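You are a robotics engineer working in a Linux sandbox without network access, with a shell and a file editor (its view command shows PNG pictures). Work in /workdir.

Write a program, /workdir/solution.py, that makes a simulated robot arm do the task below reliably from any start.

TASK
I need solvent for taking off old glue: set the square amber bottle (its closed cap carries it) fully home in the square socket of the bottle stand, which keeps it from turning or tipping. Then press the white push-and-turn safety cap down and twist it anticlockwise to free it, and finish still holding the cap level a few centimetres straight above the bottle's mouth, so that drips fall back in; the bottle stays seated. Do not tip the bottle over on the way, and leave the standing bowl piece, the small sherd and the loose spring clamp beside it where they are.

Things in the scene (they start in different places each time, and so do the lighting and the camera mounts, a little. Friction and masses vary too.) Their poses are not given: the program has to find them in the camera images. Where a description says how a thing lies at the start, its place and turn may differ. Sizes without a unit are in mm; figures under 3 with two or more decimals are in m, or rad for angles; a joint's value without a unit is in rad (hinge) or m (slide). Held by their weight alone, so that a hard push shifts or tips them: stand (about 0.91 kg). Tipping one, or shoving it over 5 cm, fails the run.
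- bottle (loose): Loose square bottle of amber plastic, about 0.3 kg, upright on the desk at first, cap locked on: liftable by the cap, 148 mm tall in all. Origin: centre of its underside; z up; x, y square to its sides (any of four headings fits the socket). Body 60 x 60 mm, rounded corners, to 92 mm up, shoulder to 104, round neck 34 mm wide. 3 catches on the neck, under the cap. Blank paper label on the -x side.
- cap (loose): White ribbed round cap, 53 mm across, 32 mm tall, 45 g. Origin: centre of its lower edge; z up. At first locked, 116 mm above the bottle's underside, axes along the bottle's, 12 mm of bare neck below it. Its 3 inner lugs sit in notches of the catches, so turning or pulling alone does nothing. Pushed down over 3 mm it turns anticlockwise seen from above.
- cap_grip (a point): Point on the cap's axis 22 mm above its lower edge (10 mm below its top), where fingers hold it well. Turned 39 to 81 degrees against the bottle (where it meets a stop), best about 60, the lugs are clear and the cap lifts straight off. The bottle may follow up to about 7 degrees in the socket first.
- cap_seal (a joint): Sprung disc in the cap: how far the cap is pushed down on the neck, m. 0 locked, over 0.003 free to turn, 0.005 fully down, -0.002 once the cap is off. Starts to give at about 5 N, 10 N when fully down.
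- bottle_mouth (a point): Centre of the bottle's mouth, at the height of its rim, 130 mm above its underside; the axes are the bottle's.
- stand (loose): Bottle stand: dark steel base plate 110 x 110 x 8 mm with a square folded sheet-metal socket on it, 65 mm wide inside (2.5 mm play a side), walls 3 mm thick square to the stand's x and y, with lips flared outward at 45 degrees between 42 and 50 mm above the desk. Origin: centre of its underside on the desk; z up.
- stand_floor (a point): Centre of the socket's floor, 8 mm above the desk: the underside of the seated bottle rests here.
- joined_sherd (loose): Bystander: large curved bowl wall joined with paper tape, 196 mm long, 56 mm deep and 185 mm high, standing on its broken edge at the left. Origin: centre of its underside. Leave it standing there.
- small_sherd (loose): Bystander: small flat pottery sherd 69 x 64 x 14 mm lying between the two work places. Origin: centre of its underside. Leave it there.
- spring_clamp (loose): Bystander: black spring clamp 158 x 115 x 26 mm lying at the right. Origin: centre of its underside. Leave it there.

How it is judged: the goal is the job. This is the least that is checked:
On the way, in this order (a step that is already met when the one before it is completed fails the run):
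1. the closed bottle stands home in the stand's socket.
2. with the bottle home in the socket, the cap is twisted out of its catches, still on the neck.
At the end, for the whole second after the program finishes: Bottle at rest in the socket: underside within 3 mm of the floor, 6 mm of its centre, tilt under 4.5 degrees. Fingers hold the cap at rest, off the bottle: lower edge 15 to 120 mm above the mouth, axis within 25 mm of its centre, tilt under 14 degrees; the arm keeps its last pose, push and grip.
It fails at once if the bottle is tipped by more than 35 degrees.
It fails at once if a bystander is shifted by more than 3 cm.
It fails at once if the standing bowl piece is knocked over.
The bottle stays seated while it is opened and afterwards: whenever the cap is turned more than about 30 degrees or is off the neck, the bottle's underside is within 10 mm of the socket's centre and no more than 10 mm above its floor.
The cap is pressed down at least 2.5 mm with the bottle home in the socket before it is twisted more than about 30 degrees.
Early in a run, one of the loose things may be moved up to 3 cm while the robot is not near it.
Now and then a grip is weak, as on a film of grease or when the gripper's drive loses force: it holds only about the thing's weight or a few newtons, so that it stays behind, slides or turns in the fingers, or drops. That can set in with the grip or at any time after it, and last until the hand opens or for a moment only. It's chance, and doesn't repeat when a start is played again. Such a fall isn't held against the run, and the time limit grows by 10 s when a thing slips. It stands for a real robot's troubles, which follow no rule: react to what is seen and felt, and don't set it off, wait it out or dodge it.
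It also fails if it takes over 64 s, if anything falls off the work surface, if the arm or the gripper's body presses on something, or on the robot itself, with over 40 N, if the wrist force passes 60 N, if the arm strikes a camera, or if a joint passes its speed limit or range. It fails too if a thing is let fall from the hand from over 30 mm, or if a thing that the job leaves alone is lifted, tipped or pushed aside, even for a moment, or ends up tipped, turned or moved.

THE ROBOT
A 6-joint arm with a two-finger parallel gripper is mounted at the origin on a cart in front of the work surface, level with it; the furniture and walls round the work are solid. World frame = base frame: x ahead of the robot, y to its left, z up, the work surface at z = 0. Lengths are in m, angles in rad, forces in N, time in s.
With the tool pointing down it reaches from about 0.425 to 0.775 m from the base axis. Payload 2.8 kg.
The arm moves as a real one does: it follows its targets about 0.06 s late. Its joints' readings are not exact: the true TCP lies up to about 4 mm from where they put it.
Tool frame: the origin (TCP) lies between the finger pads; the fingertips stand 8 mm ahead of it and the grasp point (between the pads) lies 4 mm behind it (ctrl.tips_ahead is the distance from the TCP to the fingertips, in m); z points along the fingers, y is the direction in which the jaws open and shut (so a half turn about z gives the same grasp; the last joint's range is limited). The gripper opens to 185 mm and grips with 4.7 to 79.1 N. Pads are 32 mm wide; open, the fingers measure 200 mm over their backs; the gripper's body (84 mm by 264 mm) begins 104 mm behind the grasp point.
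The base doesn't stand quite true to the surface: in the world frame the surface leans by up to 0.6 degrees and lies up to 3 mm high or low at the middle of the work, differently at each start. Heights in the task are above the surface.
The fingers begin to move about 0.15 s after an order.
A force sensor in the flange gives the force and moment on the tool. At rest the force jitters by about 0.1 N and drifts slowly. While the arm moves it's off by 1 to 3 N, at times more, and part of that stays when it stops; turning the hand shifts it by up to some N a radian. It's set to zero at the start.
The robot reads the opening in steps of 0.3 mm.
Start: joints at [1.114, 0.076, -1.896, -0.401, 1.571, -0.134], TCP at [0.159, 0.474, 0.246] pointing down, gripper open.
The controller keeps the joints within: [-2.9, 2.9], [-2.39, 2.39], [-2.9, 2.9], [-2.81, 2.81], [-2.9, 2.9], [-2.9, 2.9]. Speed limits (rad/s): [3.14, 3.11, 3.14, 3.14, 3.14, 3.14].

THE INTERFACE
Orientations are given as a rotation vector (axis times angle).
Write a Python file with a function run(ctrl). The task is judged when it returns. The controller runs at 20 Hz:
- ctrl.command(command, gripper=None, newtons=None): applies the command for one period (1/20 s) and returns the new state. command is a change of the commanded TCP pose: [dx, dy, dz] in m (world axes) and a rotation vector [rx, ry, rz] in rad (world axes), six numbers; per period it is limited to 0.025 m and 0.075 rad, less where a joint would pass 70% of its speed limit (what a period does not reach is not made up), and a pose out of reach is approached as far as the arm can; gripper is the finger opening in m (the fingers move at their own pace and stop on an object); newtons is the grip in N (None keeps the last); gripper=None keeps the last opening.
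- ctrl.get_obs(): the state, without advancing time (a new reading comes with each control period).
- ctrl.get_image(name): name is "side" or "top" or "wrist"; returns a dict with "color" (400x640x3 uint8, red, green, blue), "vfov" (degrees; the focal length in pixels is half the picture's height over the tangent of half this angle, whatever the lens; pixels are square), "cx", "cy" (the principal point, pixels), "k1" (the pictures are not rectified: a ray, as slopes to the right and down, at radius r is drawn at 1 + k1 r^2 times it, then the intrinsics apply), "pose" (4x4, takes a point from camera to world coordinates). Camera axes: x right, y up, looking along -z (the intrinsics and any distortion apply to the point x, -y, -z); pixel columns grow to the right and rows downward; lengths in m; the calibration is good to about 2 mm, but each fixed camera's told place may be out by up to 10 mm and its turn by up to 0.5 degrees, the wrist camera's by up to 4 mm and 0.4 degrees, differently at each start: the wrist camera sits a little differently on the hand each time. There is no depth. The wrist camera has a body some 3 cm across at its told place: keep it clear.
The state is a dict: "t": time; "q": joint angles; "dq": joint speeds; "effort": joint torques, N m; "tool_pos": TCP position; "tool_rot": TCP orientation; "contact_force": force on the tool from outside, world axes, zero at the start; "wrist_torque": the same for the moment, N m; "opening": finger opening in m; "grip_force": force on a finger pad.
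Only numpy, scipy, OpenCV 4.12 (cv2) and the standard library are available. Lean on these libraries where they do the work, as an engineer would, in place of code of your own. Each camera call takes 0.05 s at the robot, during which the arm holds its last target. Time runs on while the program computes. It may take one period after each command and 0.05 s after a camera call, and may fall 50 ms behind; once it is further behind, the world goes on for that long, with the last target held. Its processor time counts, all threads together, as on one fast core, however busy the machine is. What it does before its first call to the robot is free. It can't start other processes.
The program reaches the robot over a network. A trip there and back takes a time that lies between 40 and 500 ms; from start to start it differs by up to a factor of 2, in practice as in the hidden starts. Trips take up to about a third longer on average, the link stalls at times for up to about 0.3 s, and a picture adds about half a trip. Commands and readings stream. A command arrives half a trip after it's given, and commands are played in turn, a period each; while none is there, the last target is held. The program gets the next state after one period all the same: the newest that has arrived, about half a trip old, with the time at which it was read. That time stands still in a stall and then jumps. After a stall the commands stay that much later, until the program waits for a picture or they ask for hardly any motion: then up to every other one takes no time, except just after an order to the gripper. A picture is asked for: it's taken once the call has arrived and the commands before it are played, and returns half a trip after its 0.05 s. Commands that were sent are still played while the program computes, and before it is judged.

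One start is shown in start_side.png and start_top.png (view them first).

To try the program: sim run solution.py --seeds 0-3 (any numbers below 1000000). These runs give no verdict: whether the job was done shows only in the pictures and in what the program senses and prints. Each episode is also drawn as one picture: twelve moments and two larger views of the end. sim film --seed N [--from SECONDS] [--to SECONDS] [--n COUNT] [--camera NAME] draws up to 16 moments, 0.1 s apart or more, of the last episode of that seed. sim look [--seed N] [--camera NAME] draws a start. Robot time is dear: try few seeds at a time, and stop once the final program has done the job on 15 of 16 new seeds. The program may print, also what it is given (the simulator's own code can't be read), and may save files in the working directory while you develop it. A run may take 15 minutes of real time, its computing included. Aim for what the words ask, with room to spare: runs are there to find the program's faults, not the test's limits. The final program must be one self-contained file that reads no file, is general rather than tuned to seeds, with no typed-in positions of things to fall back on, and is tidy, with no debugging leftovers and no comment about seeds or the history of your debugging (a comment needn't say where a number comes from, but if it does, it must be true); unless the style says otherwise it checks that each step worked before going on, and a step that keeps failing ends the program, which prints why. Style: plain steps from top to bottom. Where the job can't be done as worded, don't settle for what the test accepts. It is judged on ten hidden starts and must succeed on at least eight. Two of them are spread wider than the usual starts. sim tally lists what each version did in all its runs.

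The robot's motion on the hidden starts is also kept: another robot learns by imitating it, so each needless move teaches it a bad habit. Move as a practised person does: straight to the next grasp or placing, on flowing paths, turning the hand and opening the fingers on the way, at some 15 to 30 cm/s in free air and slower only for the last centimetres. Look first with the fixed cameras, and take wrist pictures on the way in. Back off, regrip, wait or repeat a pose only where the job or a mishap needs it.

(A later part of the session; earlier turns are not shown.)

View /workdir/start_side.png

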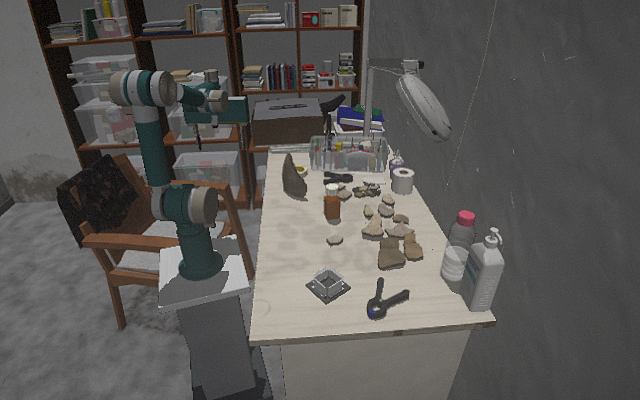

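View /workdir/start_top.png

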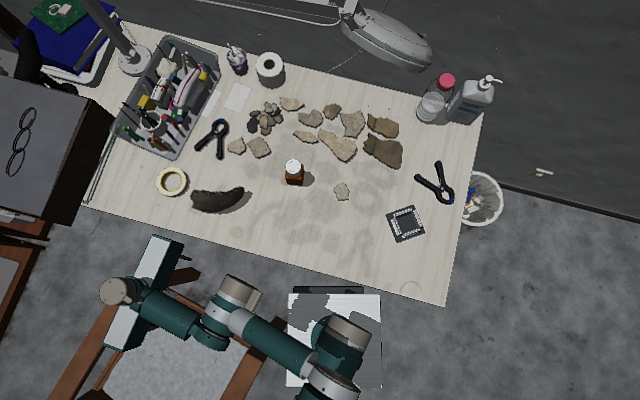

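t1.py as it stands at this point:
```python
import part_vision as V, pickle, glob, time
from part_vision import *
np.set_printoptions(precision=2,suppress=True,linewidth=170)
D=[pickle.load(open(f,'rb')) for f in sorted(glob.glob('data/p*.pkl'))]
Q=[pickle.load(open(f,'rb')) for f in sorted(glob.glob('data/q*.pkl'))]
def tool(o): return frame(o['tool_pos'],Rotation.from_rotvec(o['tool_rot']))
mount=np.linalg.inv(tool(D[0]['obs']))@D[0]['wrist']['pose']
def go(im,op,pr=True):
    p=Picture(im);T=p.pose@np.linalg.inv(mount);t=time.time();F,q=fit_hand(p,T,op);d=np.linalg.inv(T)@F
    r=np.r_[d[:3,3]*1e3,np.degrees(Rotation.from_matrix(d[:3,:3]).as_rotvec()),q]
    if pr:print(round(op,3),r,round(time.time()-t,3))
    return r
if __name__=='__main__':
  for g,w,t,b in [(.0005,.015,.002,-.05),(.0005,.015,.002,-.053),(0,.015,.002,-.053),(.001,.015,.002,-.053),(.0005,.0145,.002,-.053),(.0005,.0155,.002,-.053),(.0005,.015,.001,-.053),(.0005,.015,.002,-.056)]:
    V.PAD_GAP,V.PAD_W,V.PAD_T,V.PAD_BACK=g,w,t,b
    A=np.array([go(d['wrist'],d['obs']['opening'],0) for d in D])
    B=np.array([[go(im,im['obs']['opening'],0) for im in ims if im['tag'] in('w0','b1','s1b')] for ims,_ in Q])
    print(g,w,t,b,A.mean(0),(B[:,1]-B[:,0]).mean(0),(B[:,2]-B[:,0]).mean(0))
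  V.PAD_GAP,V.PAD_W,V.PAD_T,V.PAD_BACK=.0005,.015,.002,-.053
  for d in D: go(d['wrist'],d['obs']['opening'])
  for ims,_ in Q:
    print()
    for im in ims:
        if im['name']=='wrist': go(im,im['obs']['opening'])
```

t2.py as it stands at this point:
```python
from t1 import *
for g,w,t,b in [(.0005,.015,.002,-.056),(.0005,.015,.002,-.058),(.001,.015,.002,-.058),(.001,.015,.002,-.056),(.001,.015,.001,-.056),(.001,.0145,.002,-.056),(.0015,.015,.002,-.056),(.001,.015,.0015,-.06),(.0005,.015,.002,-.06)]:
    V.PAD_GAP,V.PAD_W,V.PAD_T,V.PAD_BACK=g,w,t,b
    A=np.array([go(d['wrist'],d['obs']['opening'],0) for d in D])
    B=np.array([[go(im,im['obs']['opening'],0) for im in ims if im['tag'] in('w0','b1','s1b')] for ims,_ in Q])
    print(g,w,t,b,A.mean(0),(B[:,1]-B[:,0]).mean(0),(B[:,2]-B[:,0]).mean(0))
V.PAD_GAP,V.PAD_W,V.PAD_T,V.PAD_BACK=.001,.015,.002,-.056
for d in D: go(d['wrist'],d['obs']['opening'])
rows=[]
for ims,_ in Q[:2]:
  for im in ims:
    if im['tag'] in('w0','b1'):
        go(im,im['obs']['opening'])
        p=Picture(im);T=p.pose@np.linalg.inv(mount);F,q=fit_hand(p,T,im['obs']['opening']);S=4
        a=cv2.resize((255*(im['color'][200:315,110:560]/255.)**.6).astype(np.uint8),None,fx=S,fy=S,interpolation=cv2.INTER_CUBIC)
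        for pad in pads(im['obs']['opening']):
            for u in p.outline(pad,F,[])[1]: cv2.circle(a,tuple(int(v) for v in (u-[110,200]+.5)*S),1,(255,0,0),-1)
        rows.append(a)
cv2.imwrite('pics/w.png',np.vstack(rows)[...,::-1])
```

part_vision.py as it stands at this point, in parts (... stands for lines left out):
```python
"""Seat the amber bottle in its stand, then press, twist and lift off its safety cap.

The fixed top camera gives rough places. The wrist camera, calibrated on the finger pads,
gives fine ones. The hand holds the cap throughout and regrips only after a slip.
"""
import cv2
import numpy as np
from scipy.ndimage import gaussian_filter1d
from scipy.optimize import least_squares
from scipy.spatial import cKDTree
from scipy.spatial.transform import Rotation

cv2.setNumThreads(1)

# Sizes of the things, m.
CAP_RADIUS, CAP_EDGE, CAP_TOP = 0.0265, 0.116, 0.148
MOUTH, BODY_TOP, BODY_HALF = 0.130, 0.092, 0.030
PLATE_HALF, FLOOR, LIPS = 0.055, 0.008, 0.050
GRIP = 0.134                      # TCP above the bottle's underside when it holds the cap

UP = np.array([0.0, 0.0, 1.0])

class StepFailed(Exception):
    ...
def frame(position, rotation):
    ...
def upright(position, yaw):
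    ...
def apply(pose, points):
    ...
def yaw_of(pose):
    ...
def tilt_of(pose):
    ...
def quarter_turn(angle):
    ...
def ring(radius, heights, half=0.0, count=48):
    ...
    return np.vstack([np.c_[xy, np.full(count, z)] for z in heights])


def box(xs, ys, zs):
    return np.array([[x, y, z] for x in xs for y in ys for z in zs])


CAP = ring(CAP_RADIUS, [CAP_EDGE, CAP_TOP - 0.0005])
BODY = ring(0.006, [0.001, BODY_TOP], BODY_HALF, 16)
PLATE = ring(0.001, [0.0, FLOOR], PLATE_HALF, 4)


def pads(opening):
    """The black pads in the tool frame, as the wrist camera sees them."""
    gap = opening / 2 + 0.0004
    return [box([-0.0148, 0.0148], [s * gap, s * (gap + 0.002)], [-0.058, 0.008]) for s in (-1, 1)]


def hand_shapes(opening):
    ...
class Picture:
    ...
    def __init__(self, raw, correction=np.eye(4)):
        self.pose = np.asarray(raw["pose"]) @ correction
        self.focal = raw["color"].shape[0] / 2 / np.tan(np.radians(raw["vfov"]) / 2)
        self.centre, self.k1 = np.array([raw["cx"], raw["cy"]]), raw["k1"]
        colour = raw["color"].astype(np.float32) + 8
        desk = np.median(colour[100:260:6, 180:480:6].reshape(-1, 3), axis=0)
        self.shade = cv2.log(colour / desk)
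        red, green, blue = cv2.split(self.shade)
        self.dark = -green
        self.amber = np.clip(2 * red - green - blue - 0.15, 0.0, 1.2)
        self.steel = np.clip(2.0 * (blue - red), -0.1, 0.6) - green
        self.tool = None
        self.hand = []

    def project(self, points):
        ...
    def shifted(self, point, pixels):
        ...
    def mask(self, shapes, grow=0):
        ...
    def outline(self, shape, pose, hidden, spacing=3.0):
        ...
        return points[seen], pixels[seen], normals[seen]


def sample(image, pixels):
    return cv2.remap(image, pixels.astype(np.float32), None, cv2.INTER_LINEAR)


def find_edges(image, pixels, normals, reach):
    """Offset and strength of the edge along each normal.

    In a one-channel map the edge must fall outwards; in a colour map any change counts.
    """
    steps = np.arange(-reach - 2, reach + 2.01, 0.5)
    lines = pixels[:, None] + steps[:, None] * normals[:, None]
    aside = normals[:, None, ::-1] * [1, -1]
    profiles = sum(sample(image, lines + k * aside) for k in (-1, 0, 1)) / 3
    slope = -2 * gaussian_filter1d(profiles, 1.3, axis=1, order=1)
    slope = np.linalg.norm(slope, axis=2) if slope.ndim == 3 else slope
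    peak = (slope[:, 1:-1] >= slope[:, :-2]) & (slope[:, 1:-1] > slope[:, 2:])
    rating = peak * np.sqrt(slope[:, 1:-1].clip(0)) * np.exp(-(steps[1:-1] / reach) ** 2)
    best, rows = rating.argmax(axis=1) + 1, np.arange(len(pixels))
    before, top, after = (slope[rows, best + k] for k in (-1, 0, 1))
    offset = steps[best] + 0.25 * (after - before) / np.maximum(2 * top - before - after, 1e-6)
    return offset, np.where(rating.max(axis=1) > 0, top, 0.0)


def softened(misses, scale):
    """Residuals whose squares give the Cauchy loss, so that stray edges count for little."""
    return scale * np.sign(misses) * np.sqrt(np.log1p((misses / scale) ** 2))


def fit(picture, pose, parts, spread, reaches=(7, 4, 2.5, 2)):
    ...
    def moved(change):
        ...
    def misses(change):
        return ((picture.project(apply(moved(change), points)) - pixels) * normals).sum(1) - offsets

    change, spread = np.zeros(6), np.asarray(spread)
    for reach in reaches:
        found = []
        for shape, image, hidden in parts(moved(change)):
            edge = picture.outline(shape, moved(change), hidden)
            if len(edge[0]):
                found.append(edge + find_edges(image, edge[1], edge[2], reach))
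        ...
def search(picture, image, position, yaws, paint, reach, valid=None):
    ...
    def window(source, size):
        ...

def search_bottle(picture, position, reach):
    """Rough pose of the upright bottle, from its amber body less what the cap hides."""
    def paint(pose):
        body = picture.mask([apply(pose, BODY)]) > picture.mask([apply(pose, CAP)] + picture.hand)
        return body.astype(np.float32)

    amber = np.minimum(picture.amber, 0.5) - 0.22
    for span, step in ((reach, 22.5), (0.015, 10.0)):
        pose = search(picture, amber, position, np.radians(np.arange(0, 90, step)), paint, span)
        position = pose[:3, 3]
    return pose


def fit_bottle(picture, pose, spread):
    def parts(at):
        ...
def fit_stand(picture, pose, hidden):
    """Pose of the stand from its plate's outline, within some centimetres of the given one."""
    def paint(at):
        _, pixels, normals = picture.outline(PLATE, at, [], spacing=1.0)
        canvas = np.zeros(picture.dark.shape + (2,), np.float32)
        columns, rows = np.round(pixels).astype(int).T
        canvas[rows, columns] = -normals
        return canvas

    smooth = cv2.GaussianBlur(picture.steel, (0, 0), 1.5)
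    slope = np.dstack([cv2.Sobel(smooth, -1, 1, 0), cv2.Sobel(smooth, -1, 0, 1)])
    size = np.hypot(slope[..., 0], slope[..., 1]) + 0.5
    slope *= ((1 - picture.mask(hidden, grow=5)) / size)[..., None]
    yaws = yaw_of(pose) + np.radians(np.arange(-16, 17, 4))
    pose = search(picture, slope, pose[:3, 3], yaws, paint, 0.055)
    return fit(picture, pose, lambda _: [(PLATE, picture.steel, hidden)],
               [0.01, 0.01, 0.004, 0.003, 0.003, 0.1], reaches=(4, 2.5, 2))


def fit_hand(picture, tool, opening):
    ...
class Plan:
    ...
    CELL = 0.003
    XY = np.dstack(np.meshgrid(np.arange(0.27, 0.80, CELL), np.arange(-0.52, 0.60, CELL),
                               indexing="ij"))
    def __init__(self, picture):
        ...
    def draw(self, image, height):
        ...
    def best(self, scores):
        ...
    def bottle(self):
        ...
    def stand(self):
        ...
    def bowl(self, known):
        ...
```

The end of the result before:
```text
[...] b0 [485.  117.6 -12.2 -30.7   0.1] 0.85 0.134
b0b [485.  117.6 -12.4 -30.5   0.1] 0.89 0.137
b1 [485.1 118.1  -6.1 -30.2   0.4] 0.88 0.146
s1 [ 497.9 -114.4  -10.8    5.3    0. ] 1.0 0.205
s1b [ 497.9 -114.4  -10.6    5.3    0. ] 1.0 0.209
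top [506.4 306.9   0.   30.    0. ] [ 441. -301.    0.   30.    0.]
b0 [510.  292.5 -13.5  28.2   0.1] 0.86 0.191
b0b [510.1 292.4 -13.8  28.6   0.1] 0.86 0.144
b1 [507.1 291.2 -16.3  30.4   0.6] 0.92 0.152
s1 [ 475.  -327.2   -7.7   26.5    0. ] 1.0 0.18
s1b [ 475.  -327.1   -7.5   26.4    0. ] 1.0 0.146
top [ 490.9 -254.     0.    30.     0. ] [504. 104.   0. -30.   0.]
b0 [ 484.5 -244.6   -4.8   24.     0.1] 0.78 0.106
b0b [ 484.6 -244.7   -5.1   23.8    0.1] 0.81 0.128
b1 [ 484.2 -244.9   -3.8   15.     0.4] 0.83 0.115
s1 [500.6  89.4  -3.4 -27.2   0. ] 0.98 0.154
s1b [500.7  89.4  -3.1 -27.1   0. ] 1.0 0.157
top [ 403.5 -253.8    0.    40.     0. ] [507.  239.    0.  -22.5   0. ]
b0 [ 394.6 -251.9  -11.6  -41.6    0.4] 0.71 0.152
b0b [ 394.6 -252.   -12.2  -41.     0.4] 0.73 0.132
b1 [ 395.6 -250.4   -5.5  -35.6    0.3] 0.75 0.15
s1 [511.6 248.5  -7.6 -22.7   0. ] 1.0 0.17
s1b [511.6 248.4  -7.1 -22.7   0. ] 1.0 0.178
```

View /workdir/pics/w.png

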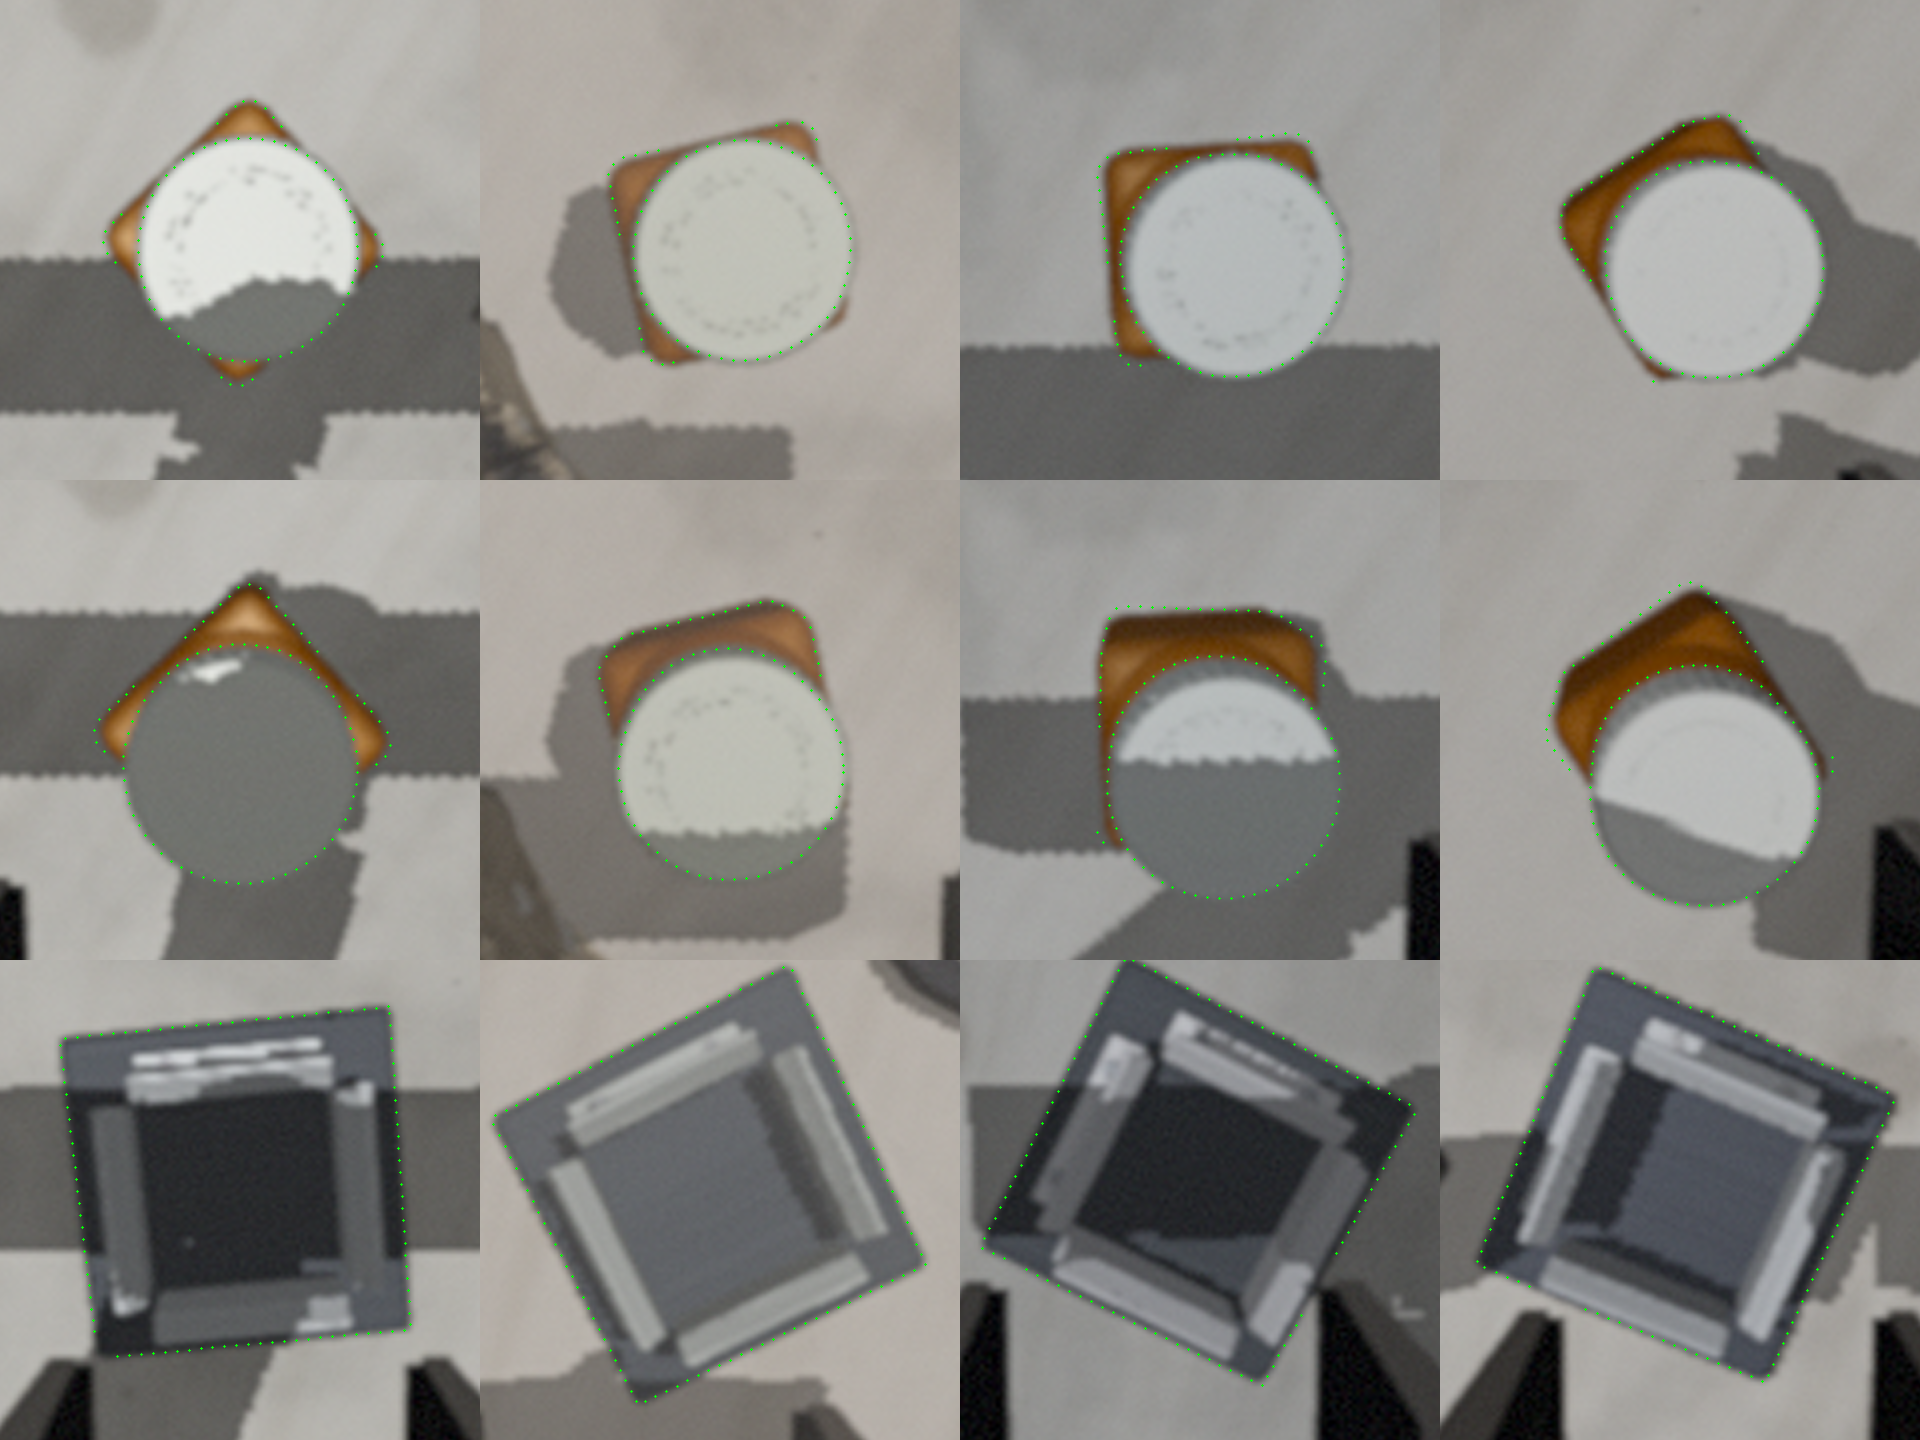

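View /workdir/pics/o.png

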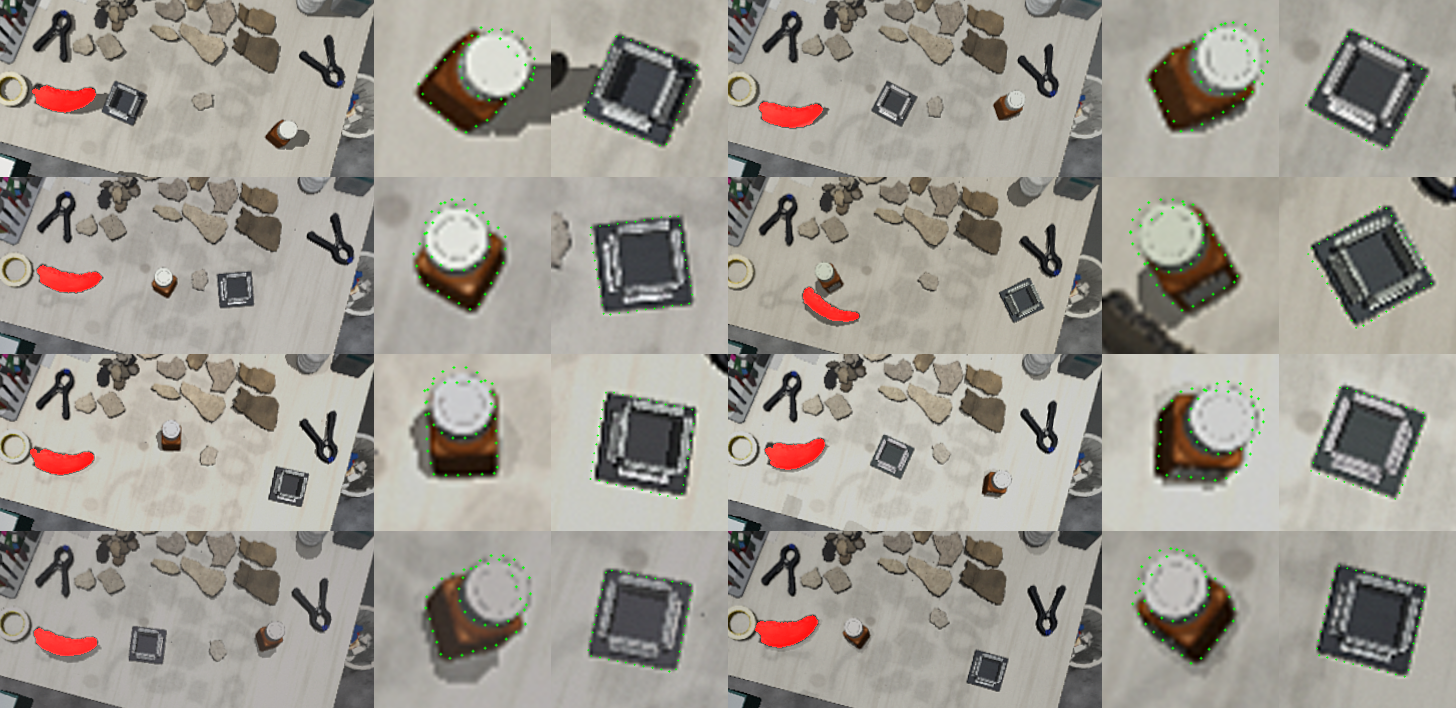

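```bash
cd /workdir; python3 - <<'E'
s=open('part_vision.py').read()
a=s.index('def find_edges');b=s.index('def softened')
s=s[:a]+'''def find_edges(colour, image, pixels, normals, reach):
    """Offset and strength of the edge along each normal.

    The map picks the edge (a one-channel map must fall outwards there); the colours place it.
    """
    steps = np.arange(-reach - 3, reach + 3.01, 0.5)
    lines = pixels[:, None] + steps[:, None] * normals[:, None]
    aside = normals[:, None, ::-1] * [1, -1]

    def fall(source):
        profiles = sum(sample(source, lines + k * aside) for k in (-1, 0, 1)) / 3
        slope = -2 * gaussian_filter1d(profiles, 1.3, axis=1, order=1)
        return np.linalg.norm(slope, axis=2) if slope.ndim == 3 else slope

    slope, rows = fall(image), np.arange(len(pixels))
    peak = maximum_filter1d(slope, 3, axis=1) == slope
    rating = peak * np.sqrt(slope.clip(0)) * np.exp(-(steps / reach) ** 2)
    best = rating.argmax(axis=1)
    change = fall(colour) ** 2 + 1e-9
    offset = steps[best]
    for _ in range(4):
        weights = change * np.exp(-((steps - offset[:, None]) / 1.5) ** 2)
        offset = weights @ steps / weights.sum(axis=1)
    return offset, slope[rows, best].clip(0)


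'''+s[b:]
s=s.replace("import gaussian_filter1d","import gaussian_filter1d, maximum_filter1d")
s=s.replace("find_edges(image, edge","find_edges(picture.colour, image, edge")
s=s.replace("self.shade = cv2.log(colour / desk)","self.colour = colour / desk\n        self.shade = cv2.log(self.colour)")
s=s.replace("np.clip(2 * red - green - blue - 0.15, 0.0, 1.2)","np.sqrt(np.clip(2 * red - green - blue, 0.2, 4.0)) - 0.45")
s=s.replace("np.minimum(picture.amber, 0.5) - 0.22","np.minimum(picture.amber, 0.35) - 0.16")
s=s.replace("ring(0.006, [0.001","ring(0.008, [0.001")
open('part_vision.py','w').write(s)
E
cat > t2.py <<'E'
from t1 import *
for g,w,t,b in [(.0004,.0148,.002,-.058),(0,.015,.002,-.058),(0,.015,.003,-.058),(0,.0155,.0025,-.058),(0,.0155,.0025,-.06),(0,.016,.002,-.058),(0,.0155,.0025,-.057)]:
    V.pads=lambda o:[box([-w,w],[s*(o/2+g),s*(o/2+g+t)],[b,.008]) for s in(-1,1)]
    A=np.array([go(d['wrist'],d['obs']['opening'],0) for d in D])
    B=np.array([[go(im,im['obs']['opening'],0) for im in ims if im['tag'] in('w0','b1','s1b')] for ims,_ in Q])
    print(g,w,t,b,A.mean(0),(B[:,1]-B[:,0]).mean(0),(B[:,2]-B[:,0]).mean(0))
E
python3 t2.py; python3 t3.py | tail -24
```

View /workdir/pics/w.png

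```text
0.0004 0.0148 0.002 -0.058 [-0.15 -0.32 -1.79  0.08 -0.15  0.01  0.96] [-0.11  0.04 -0.1  -0.04  0.02 -0.05  0.  ] [-0.09  0.1  -0.11 -0.09  0.03 -0.04 -0.01]
0 0.015 0.002 -0.058 [ 0.08 -0.5  -2.13  0.05  0.01 -0.08  0.94] [ 0.11 -0.   -0.78 -0.02 -0.07 -0.    0.  ] [ 0.36  0.04 -1.51 -0.06 -0.09 -0.01 -0.  ]
0 0.015 0.003 -0.058 [-0.3  -0.3  -0.98 -0.03  0.12 -0.02  0.91] [-0.44  0.1   0.64  0.07 -0.11  0.08  0.02] [-0.73  0.1   1.41  0.13 -0.11 -0.02  0.07]
0 0.0155 0.0025 -0.058 [-0.52 -0.32 -1.74  0.03  0.09 -0.02  0.77] [-0.08  0.02 -0.1   0.05 -0.06  0.02  0.15] [-0.06  0.05 -0.13  0.05 -0.08 -0.03  0.2 ]
0 0.0155 0.0025 -0.06 [-0.47 -0.32  0.3  -0.02  0.09 -0.01  0.56] [-0.11  0.1  -0.19  0.03 -0.09  0.06  0.21] [-0.06  0.05 -0.29  0.11 -0.1  -0.02  0.36]
0 0.016 0.002 -0.058 [-0.41 -0.5  -2.12  0.07  0.02 -0.18  0.69] [ 0.1   0.   -0.78 -0.03 -0.03  0.09  0.12] [ 0.47  0.04 -1.51 -0.07 -0.04  0.08  0.23]
0 0.0155 0.0025 -0.057 [-0.51 -0.5  -2.32  0.05  0.12 -0.09  0.76] [-0.11  0.01 -0.1   0.   -0.09 -0.01  0.14] [-0.06  0.05 -0.09 -0.03 -0.12 -0.02  0.19]
top [493.1 107.3   0.  -30.    0. ] [ 477.  -115.     0.     7.5    0. ]
b0 [486.1 117.7 -12.4 -30.3   0.2] 0.95 0.12
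b0b [486.1 117.6 -12.7 -30.5   0.2] 0.95 0.125
b1 [485.7 118.1  -6.2 -28.6   0.3] 0.87 0.137
s1 [ 498.8 -114.9   -7.6    5.3    0. ] 1.0 0.184
s1b [ 498.8 -114.9   -7.6    5.3    0. ] 1.0 0.181
top [506.4 306.9   0.   30.    0. ] [ 441. -301.    0.   30.    0.]
b0 [510.  293.  -14.   30.7   0.1] 1.0 0.169
b0b [510.  292.9 -14.2  30.7   0.1] 1.0 0.128
b1 [508.4 292.  -15.2  30.4   0.1] 0.85 0.141
s1 [ 475.5 -326.6   -4.    26.4    0. ] 0.99 0.174
s1b [ 475.5 -326.6   -3.9   26.4    0. ] 0.99 0.19
top [ 490.9 -254.     0.    30.     0. ] [504. 104.   0. -30.   0.]
b0 [ 485.  -245.7   -9.1   20.1    0. ] 1.0 0.114
b0b [ 485.  -245.6   -9.1   20.1    0. ] 1.0 0.142
b1 [ 484.3 -246.    -6.    20.     0.3] 0.98 0.136
s1 [502.   89.1  -2.8 -27.1   0. ] 1.0 0.252
s1b [502.1  89.1  -2.5 -27.    0. ] 1.0 0.272
top [ 403.5 -253.8    0.    40.     0. ] [507.  239.    0.  -22.5   0. ]
b0 [ 395.4 -250.9  -11.7  -39.8    0.1] 1.0 0.198
b0b [ 395.4 -250.8  -11.8  -39.8    0.1] 1.0 0.175
b1 [ 394.9 -251.    -8.3  -40.1    0.3] 0.96 0.13
s1 [513.  248.3  -2.4 -22.7   0. ] 0.99 0.182
s1b [513.  248.3  -2.3 -22.7   0. ] 1.0 0.196
```

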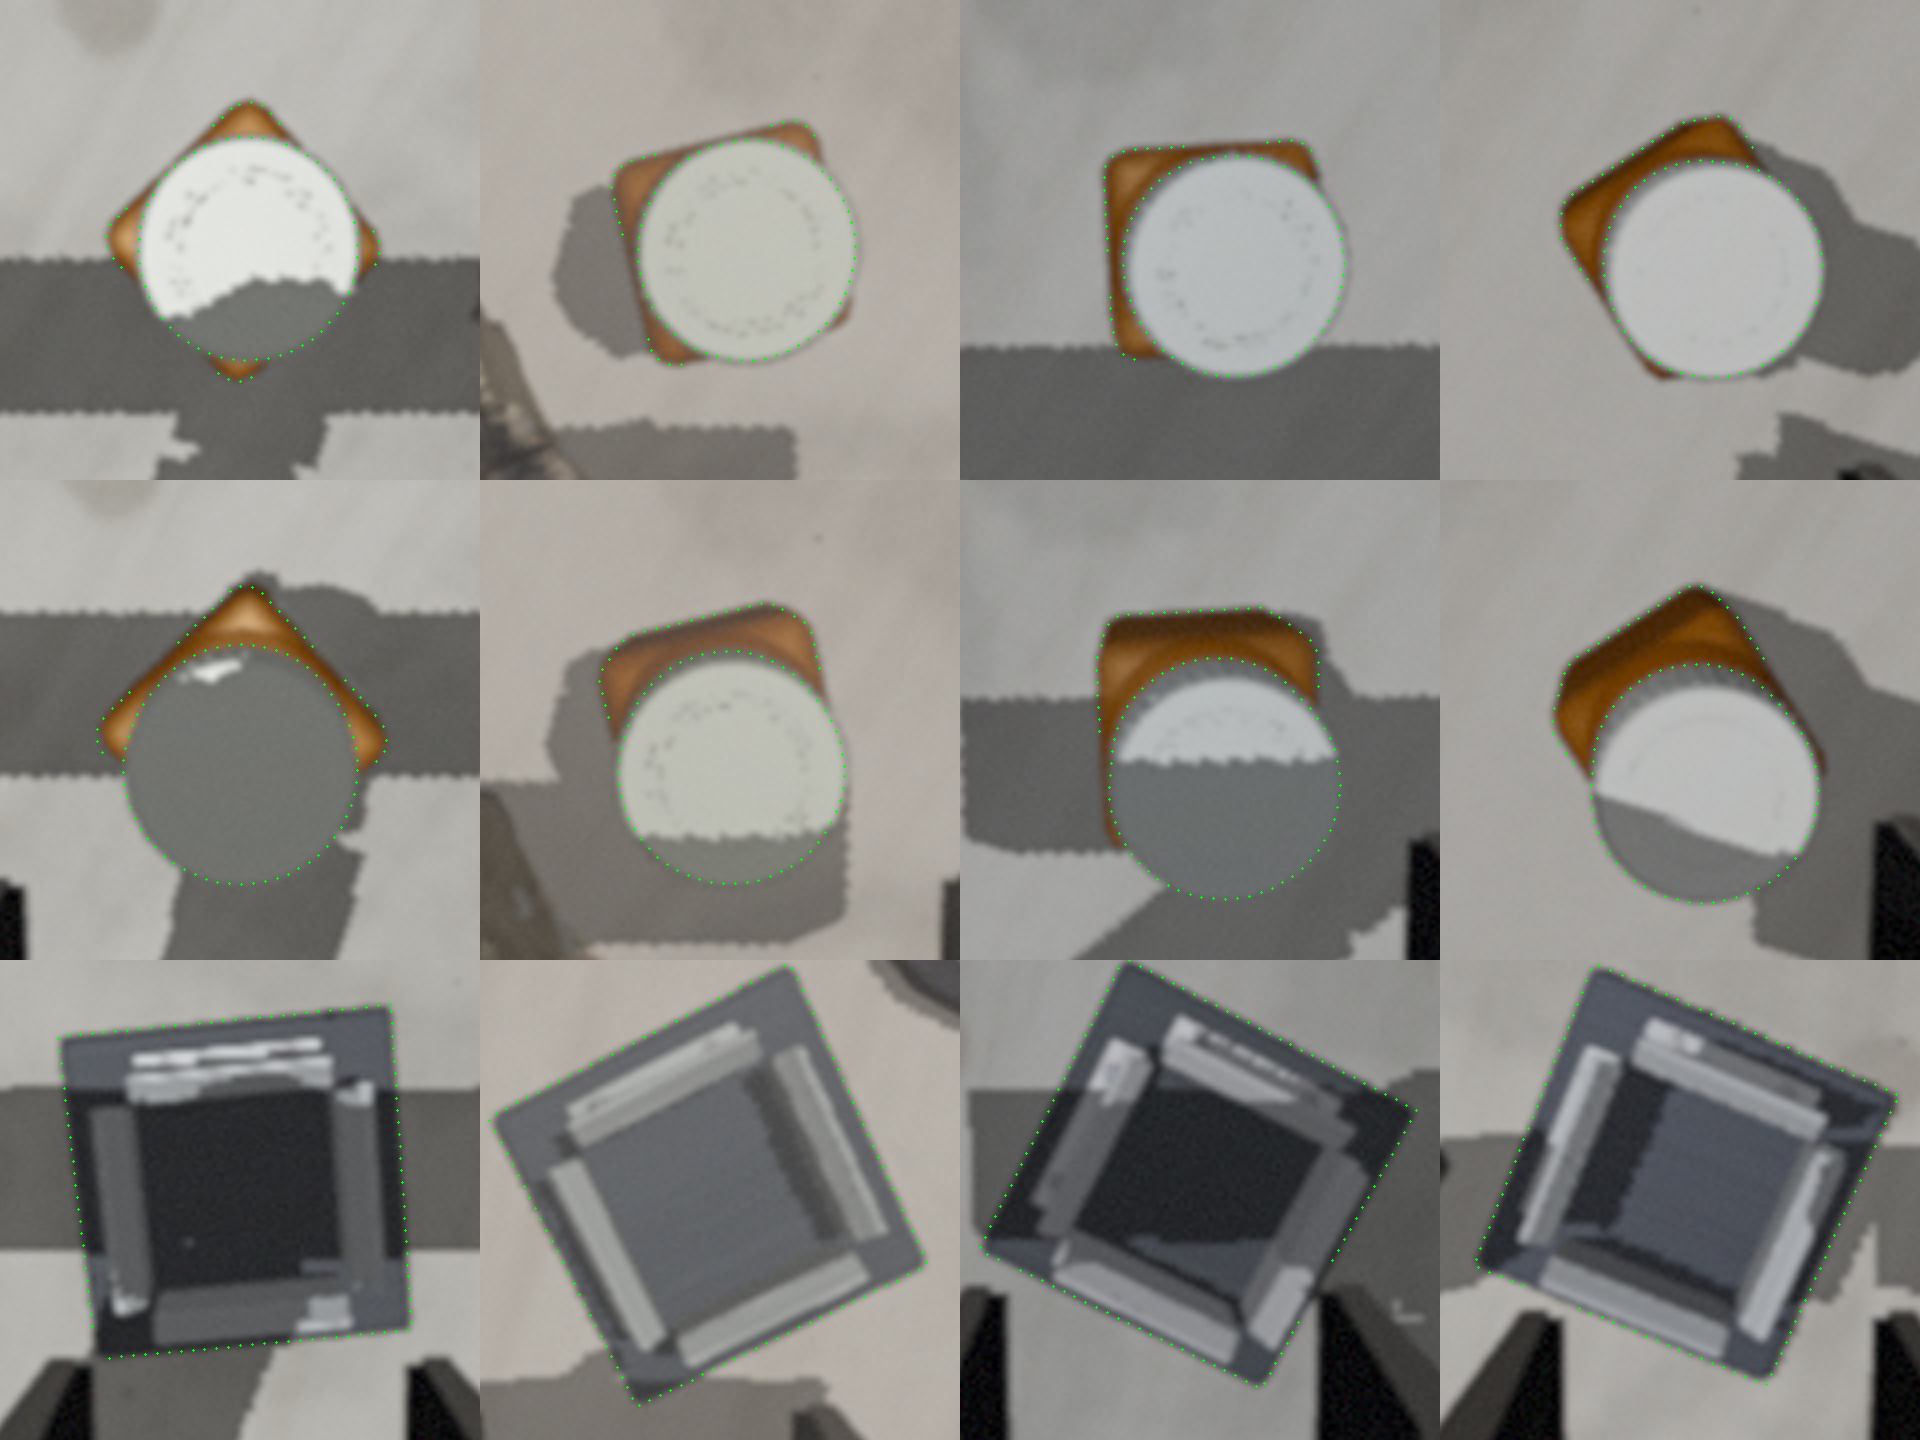

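```bash
cd /workdir; python3 - <<'E'
s=open('part_vision.py').read()
s=s.replace("[-0.058, 0.008]","[-0.059, 0.008]")
s=s.replace("CAP = ring(CAP_RADIUS, [CAP_EDGE, CAP_TOP - 0.0005])","CAP = ring(0.026, [CAP_EDGE, CAP_TOP - 0.001], count=32)    # outline between the ribs")
s=s.replace("CAP_RADIUS, CAP_EDGE, CAP_TOP = 0.0265, 0.116, 0.148","CAP_WIDTH, CAP_EDGE, CAP_TOP = 0.053, 0.116, 0.148")
s=s.replace("paint, 0.055)","paint, 0.065)")
s=s.replace("from scipy.ndimage","from scipy.interpolate import BPoly\nfrom scipy.ndimage")
open('part_vision.py','w').write(s)
E
cat > part_motion.py <<'E'


# ---------------------------------------------------------------- motion

def hand_pose(position, yaw):
    """The tool pointing straight down."""
    return frame(position, Rotation.from_euler("xz", [np.pi, yaw]))


def raised(pose, height):
    return upright(height * UP, 0.0) @ pose


def turned(pose, centre, angle):
    """The pose turned about the vertical through a point."""
    return upright(centre, angle) @ upright(-centre, 0.0) @ pose


def curve(*handles):
    """Points along a Bezier curve."""
    return BPoly(np.array(handles)[:, None], [0, 1])(np.linspace(0, 1, 200))


def ease(share):
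    share = np.clip(share, 0.0, 1.0)
    return share * share * (3 - 2 * share)


class Robot:
    """The arm, its commanded pose and its calibrated wrist camera."""

    def __init__(self, ctrl):
        self.ctrl = ctrl
        self.state = ctrl.get_obs()
        self.pose = self.measured()
        self.pushes = [0.0] * 3
        self.fresh = True
        raw = ctrl.get_image("wrist")
        seen, agreement = fit_hand(Picture(raw), self.pose, self.state["opening"])
        if agreement < 0.5:
            raise StepFailed("the wrist camera does not show the finger pads")
        told = np.asarray(raw["pose"])
        self.correction = np.linalg.inv(told) @ self.pose @ np.linalg.inv(seen) @ told
        self.tool_in_camera = np.linalg.inv(told) @ self.pose

    @property
    def position(self):
        return self.pose[:3, 3].copy()

    @property
    def push(self):
        """Upward force on the tool, smoothed."""
        return np.mean(self.pushes[-3:])

    def measured(self):
        return frame(self.state["tool_pos"], Rotation.from_rotvec(self.state["tool_rot"]))

    def step(self, pose=None, opening=None, newtons=None):
        pose = self.pose if pose is None else pose
        turn = Rotation.from_matrix(pose[:3, :3] @ self.pose[:3, :3].T).as_rotvec()
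        state = self.ctrl.command(np.r_[pose[:3, 3] - self.position, turn], opening, newtons)
        self.fresh = state["t"] > self.state["t"]
        self.pose, self.state = pose, state
        if self.fresh:
            self.pushes.append(state["contact_force"][2])

    def glide(self, path, goal, speed=FAST, turn=(0.0, 1.0), end_speed=0.0):
        """Poses, a period apart, along a path; the hand turns on the given part of it."""
        along = np.r_[0.0, np.cumsum(np.linalg.norm(np.diff(path, axis=0), axis=1) + 1e-9)]
        start = Rotation.from_matrix(self.pose[:3, :3])
        spin = (Rotation.from_matrix(goal[:3, :3]) * start.inv()).as_rotvec()
        share = ease((along / along[-1] - turn[0]) / (turn[1] - turn[0]))
        turning = np.linalg.norm(spin) * np.gradient(share, along) + 1e-9
        limit = np.minimum(speed, TURN_SPEED / turning)
        limit[0], limit[-1] = 0.0, end_speed
        gap = abs(along[:, None] - along)
        pace = np.sqrt((limit ** 2 + 2 * ACCELERATION * gap).min(axis=1))
        times = np.r_[0.0, np.cumsum(2 * np.diff(along) / (pace[1:] + pace[:-1]))]
        ticks = np.linspace(0, times[-1], int(np.ceil(times[-1] / PERIOD)) + 1)[1:]
        return [frame([np.interp(t, times, axis) for axis in path.T],
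                      Rotation.from_rotvec(np.interp(t, times, share) * spin) * start)
                for t in ticks]

    def move(self, goal, *handles, opening=None, **how):
        for pose in self.glide(curve(self.position, *handles, goal[:3, 3]), goal, **how):
            self.step(pose, opening)

    def look(self):
        raw = self.ctrl.get_image("wrist")
        self.state = self.ctrl.get_obs()
        self.pushes.append(self.state["contact_force"][2])
        picture = Picture(raw, self.correction)
        picture.tool = np.asarray(raw["pose"]) @ self.tool_in_camera
        picture.hand = [apply(picture.tool, shape) for shape in hand_shapes(self.state["opening"])]
        return picture

    def holds_cap(self):
        return abs(self.state["opening"] - CAP_WIDTH) < 0.006

    def close(self):
        """Close on the cap; false if the fingers do not find it."""
        for _ in range(30):
            self.step(opening=0.0, newtons=GRIP_FORCE)
            if self.state["grip_force"] > 2.0 and self.holds_cap():
                self.step()
                return True
        return False

    def let_go(self):
        for _ in range(20):
            self.step(opening=OPEN)
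            if abs(self.state["opening"] - CAP_WIDTH) > 0.008:
                return


def route(start, end, bowl=None):
    """The two inner handles of a short level curve, wide of the bowl piece and the arm's base."""
    chord = end[:2] - start[:2]
    aside = np.array([-chord[1], chord[0]]) / (np.linalg.norm(chord) + 1e-9)
    bulges = np.arange(-0.24, 0.241, 0.02)
    first, second = (
        start[:2] + share * chord + bulge.reshape(-1, 1) * aside
        for share, bulge in zip((0.25, 0.7), np.meshgrid(bulges, bulges)))
    handles = np.stack(np.broadcast_arrays(start[:2], first, second, end[:2]))
    paths = BPoly(handles[:, None], [0, 1])(np.linspace(0, 1, 20))
    cost = np.linalg.norm(np.diff(paths, axis=0), axis=2).sum(axis=0)
    cost += 10 * (np.clip(NEAREST - np.linalg.norm(paths, axis=2), 0, None) ** 2).sum(axis=0)
    if bowl is not None:
        room = bowl.query(paths, distance_upper_bound=BOWL_BERTH)[0]
        cost += 40 * (np.clip(BOWL_BERTH - room, 0, None) ** 2).sum(axis=0)
    return first[cost.argmin()], second[cost.argmin()]


def crowding(bowl, place, yaws):
    """How near the backs of the open fingers come to the bowl piece, as a cost."""
    backs = box([-0.018, 0.018], [-OPEN / 2 - 0.015, OPEN / 2 + 0.015], [0.0])
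    room = min(bowl.query(apply(upright(place, yaw), backs)[:, :2])[0].min() for yaw in yaws)
    return (max(0.0, 0.05 - room) / 0.01) ** 2


def twist_cost(bowl, stand, yaw):
    """Cost of seating the bottle with the hand at this yaw and twisting from there."""
    bearing = np.arctan2(stand[1, 3], stand[0, 3])
    past_range = max(abs(yaw - bearing), abs(yaw + TWIST - bearing)) > 2.3
    return 0.3 * crowding(bowl, stand[:3, 3], yaw + np.linspace(0, TWIST, 4)) + 1000 * past_range
E
cat > part_task.py <<'E'


# ---------------------------------------------------------------- the job

def run(ctrl):
    top = Picture(ctrl.get_image("top"))
    robot = Robot(ctrl)
    plan = Plan(top)
    bottle, stand = plan.bottle(), plan.stand()
    bowl = cKDTree(plan.bowl([apply(bottle, BODY), apply(stand, PLATE)])[::3])
    yaws = np.radians(np.arange(-60, 91, 10))
    lead = 0.35*np.sign(stand[1,3]-bottle[1,3])
    yaw = min(yaws, key=lambda y: crowding(bowl, bottle[:3, 3], [y]) + (y - lead) ** 2)
    goal = hand_pose(bottle[:3, 3] + LOOK * UP, yaw)
    a, b = route(robot.position, goal[:3, 3])
    robot.move(goal, np.r_[a, 0.245], np.r_[b, 0.245], opening=OPEN)
    picture = robot.look()
    bottle, q = fit_bottle(picture, search_bottle(picture, bottle[:3, 3], 0.06), [.01, .01, .002, .004, .004, .15])
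    print("bottle", show(bottle), q)
    goal = hand_pose(bottle[:3, 3] + GRIP * UP, yaw)
    robot.move(goal, goal[:3, 3] + 0.08 * UP, goal[:3, 3] + 0.06 * UP, speed=0.18)
    print(robot.close(), robot.state["t"])
    held = np.linalg.inv(robot.pose) @ bottle
    fits = yaw + quarter_turn(yaw_of(stand) - yaw_of(bottle)) + np.pi / 2 * np.arange(-2, 3)
    yaw2 = min(fits, key=lambda y: twist_cost(bowl, stand, y) + (y - yaw) ** 2)
    way = stand[:3, 3] - bottle[:3, 3]
    way /= np.linalg.norm(way)
    x = np.array([np.cos(yaw2), np.sin(yaw2), 0])
    short = 0.07 * way + max(0, 0.02 - 0.07 * way @ x) * x
    goal = hand_pose(stand[:3, 3] - short + (GRIP + CARRY) * UP, yaw2)
    a, b = route(robot.position, goal[:3, 3], bowl)
    path = curve(robot.position, np.r_[a, 0], np.r_[b, 0], goal[:3, 3])
    path[:, 2] = goal[2, 3]
    lift = curve(robot.position, robot.position + 0.05 * UP, path[15], path[40])
    for pose in robot.glide(np.vstack([lift, path[41:]]), goal, turn=(0.2, 1)):
        robot.step(pose)
    picture = robot.look()
    bottle, q = fit_bottle(picture, picture.tool @ held, [.004, .004, .004, .015, .015, .1])
    held2 = np.linalg.inv(picture.tool) @ bottle
    print("held", show(held), show(held2), q)
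    held = held2
    stand, q = fit_stand(picture, stand, picture.hand + [apply(bottle, BODY), apply(bottle, CAP)])
    print("stand", show(stand), q)
    base = robot.push
    by = yaw_of(bottle) + quarter_turn(yaw_of(stand) - yaw_of(bottle))
    seat = upright(stand[:3, 3] + FLOOR * UP, by) @ np.linalg.inv(held)
    above = raised(seat, 0.058)
    robot.move(above, speed=0.15)
    robot.look()
    robot.move(raised(seat, 0.008), speed=0.06, end_speed=0.012)
    for _ in range(80):
        robot.step(raised(robot.pose, -0.0006 if robot.push - base < 4 else -0.0002))
        if robot.push - base > 16:
            break
    print("pressed", (robot.position - seat[:3, 3]) * 1e3)
    for _ in range(8):
        robot.step()
    robot.look()
    start = robot.pose
    centre = apply(start @ held, 0.138 * UP)
    for k in range(1, 27):
        robot.step(turned(start, centre, TWIST * ease(k / 26)))
    for _ in range(5):
        robot.step()
    robot.look()
    robot.move(raised(robot.pose, 0.012), speed=0.015)
    for _ in range(5):
        robot.step()
    robot.look()
    robot.move(raised(robot.pose, 0.045), speed=0.1)
    robot.look()
E
python3 - <<'E'
s=open('/workdir/part_vision.py').read()
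s=s.replace('''
UP = np''','''
# Heights and widths for the hand, m.
LOOK = 0.225                      # TCP height at which the fingers pass over the bowl piece
CARRY = 0.070                     # the carried bottle's underside above the desk
OPEN = 0.080
NEAREST = 0.42                    # the arm's reach begins this far from its base
BOWL_BERTH = 0.11                 # wanted between the carried bottle's axis and the bowl piece

PERIOD = 0.05
FAST, TURN_SPEED, ACCELERATION = 0.28, 1.1, 0.6
GRIP_FORCE = 40.0
TWIST = np.radians(65)            # 60 degrees, and some for the bottle's play in the socket

UP = np''',1)
open('/workdir/part_vision.py','w').write(s)
E
cat > part_dev.py <<'E'


def show(T): return np.round(np.r_[T[:3,3]*1e3,np.degrees(yaw_of(T)),np.degrees(tilt_of(T))],1).tolist()
_run=run
class Tap:
    def __init__(s,c): s.c=c; s.tips_ahead=c.tips_ahead; s.log=[]; s.ims=[]; s.p=c.get_obs()['tool_pos'].copy(); s.yaw=0
    def get_obs(s): return s.c.get_obs()
    def get_image(s,n):
        im=s.c.get_image(n); s.ims.append(dict(im,name=n,obs=s.c.get_obs(),k=len(s.log))); return im
    def command(s,c,gripper=None,newtons=None):
        o=s.c.command(c,gripper,newtons); s.p=s.p+c[:3]; s.yaw+=c[5]; s.log.append((s.p,s.yaw,gripper,o,np.array(c))); return o
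def run(ctrl):
    import pickle,time
    t=Tap(ctrl)
    try: _run(t)
    finally:
        n='r%d'%(time.time_ns()//1000%10**11); print('log',n,'t',ctrl.get_obs()['t'])
        t.get_image('side'); t.get_image('wrist')
        pickle.dump((t.ims,t.log),open('/workdir/data/%s.pkl'%n,'wb'))
E
cat part_vision.py part_motion.py part_task.py part_dev.py > dev.py; sim run dev.py --seeds 0-2
```

```text
seed 0: ran (17.79 s, 0.42 s of it while the program computed)
  peaks (forces smoothed over 0.04 s; joint_speed as a share of its limit): {'wrist_N': 20.08, 'joint_speed': 0.42}
  printed:
    bottle [484.4, -245.2, -1.0, 20.4, 0.4] 1.0
    True 5.6
    held [0.0, 0.0, 134.0, -0.4, 0.4] [-0.5, -0.6, 131.8, 0.7, 0.9] 0.8888888888888888
    stand [501.0, 89.4, -1.1, 63.0, 0.0] 1.0
    pressed [ 0.   0.  -4.2]
    log r17283384276 t 16.0083
seed 1: ran (18.03 s, 0.54 s of it while the program computed)
  peaks (forces smoothed over 0.04 s; joint_speed as a share of its limit): {'wrist_N': 20.09, 'joint_speed': 0.42}
  printed:
    bottle [509.0, 293.2, -5.5, 30.8, 0.4] 0.9901960784313726
    True 4.5333
    held [-0.0, -0.0, 134.0, -60.8, 0.4] [-1.0, 0.6, 129.8, -60.2, 1.0] 0.9595959595959596
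    stand [476.0, -326.0, -1.4, 26.4, 0.0] 1.0
    pressed [ 0.   0.  -7.6]
    log r17286494363 t 16.3167
seed 2: ran (18.08 s, 0.42 s of it while the program computed)
  peaks (forces smoothed over 0.04 s; joint_speed as a share of its limit): {'wrist_N': 18.21, 'joint_speed': 0.42}
  printed:
    bottle [395.2, -250.5, -1.6, 49.5, 0.4] 0.8942307692307693
    True 5.4583
    held [0.0, -0.0, 134.0, -29.5, 0.4] [-1.0, -0.6, 134.5, -30.6, 0.8] 0.9696969696969697
    stand [512.3, 248.6, -1.1, 67.4, 0.0] 0.9902912621359223
    pressed [ 0.  0. -6.]
    log r17288389194 t 16.4083
seed 0 drawn, picture: /workdir/pics/film_15_0.png
seed 1 drawn, picture: /workdir/pics/film_15_1.png
seed 2 drawn, picture: /workdir/pics/film_15_2.png
3 run
```

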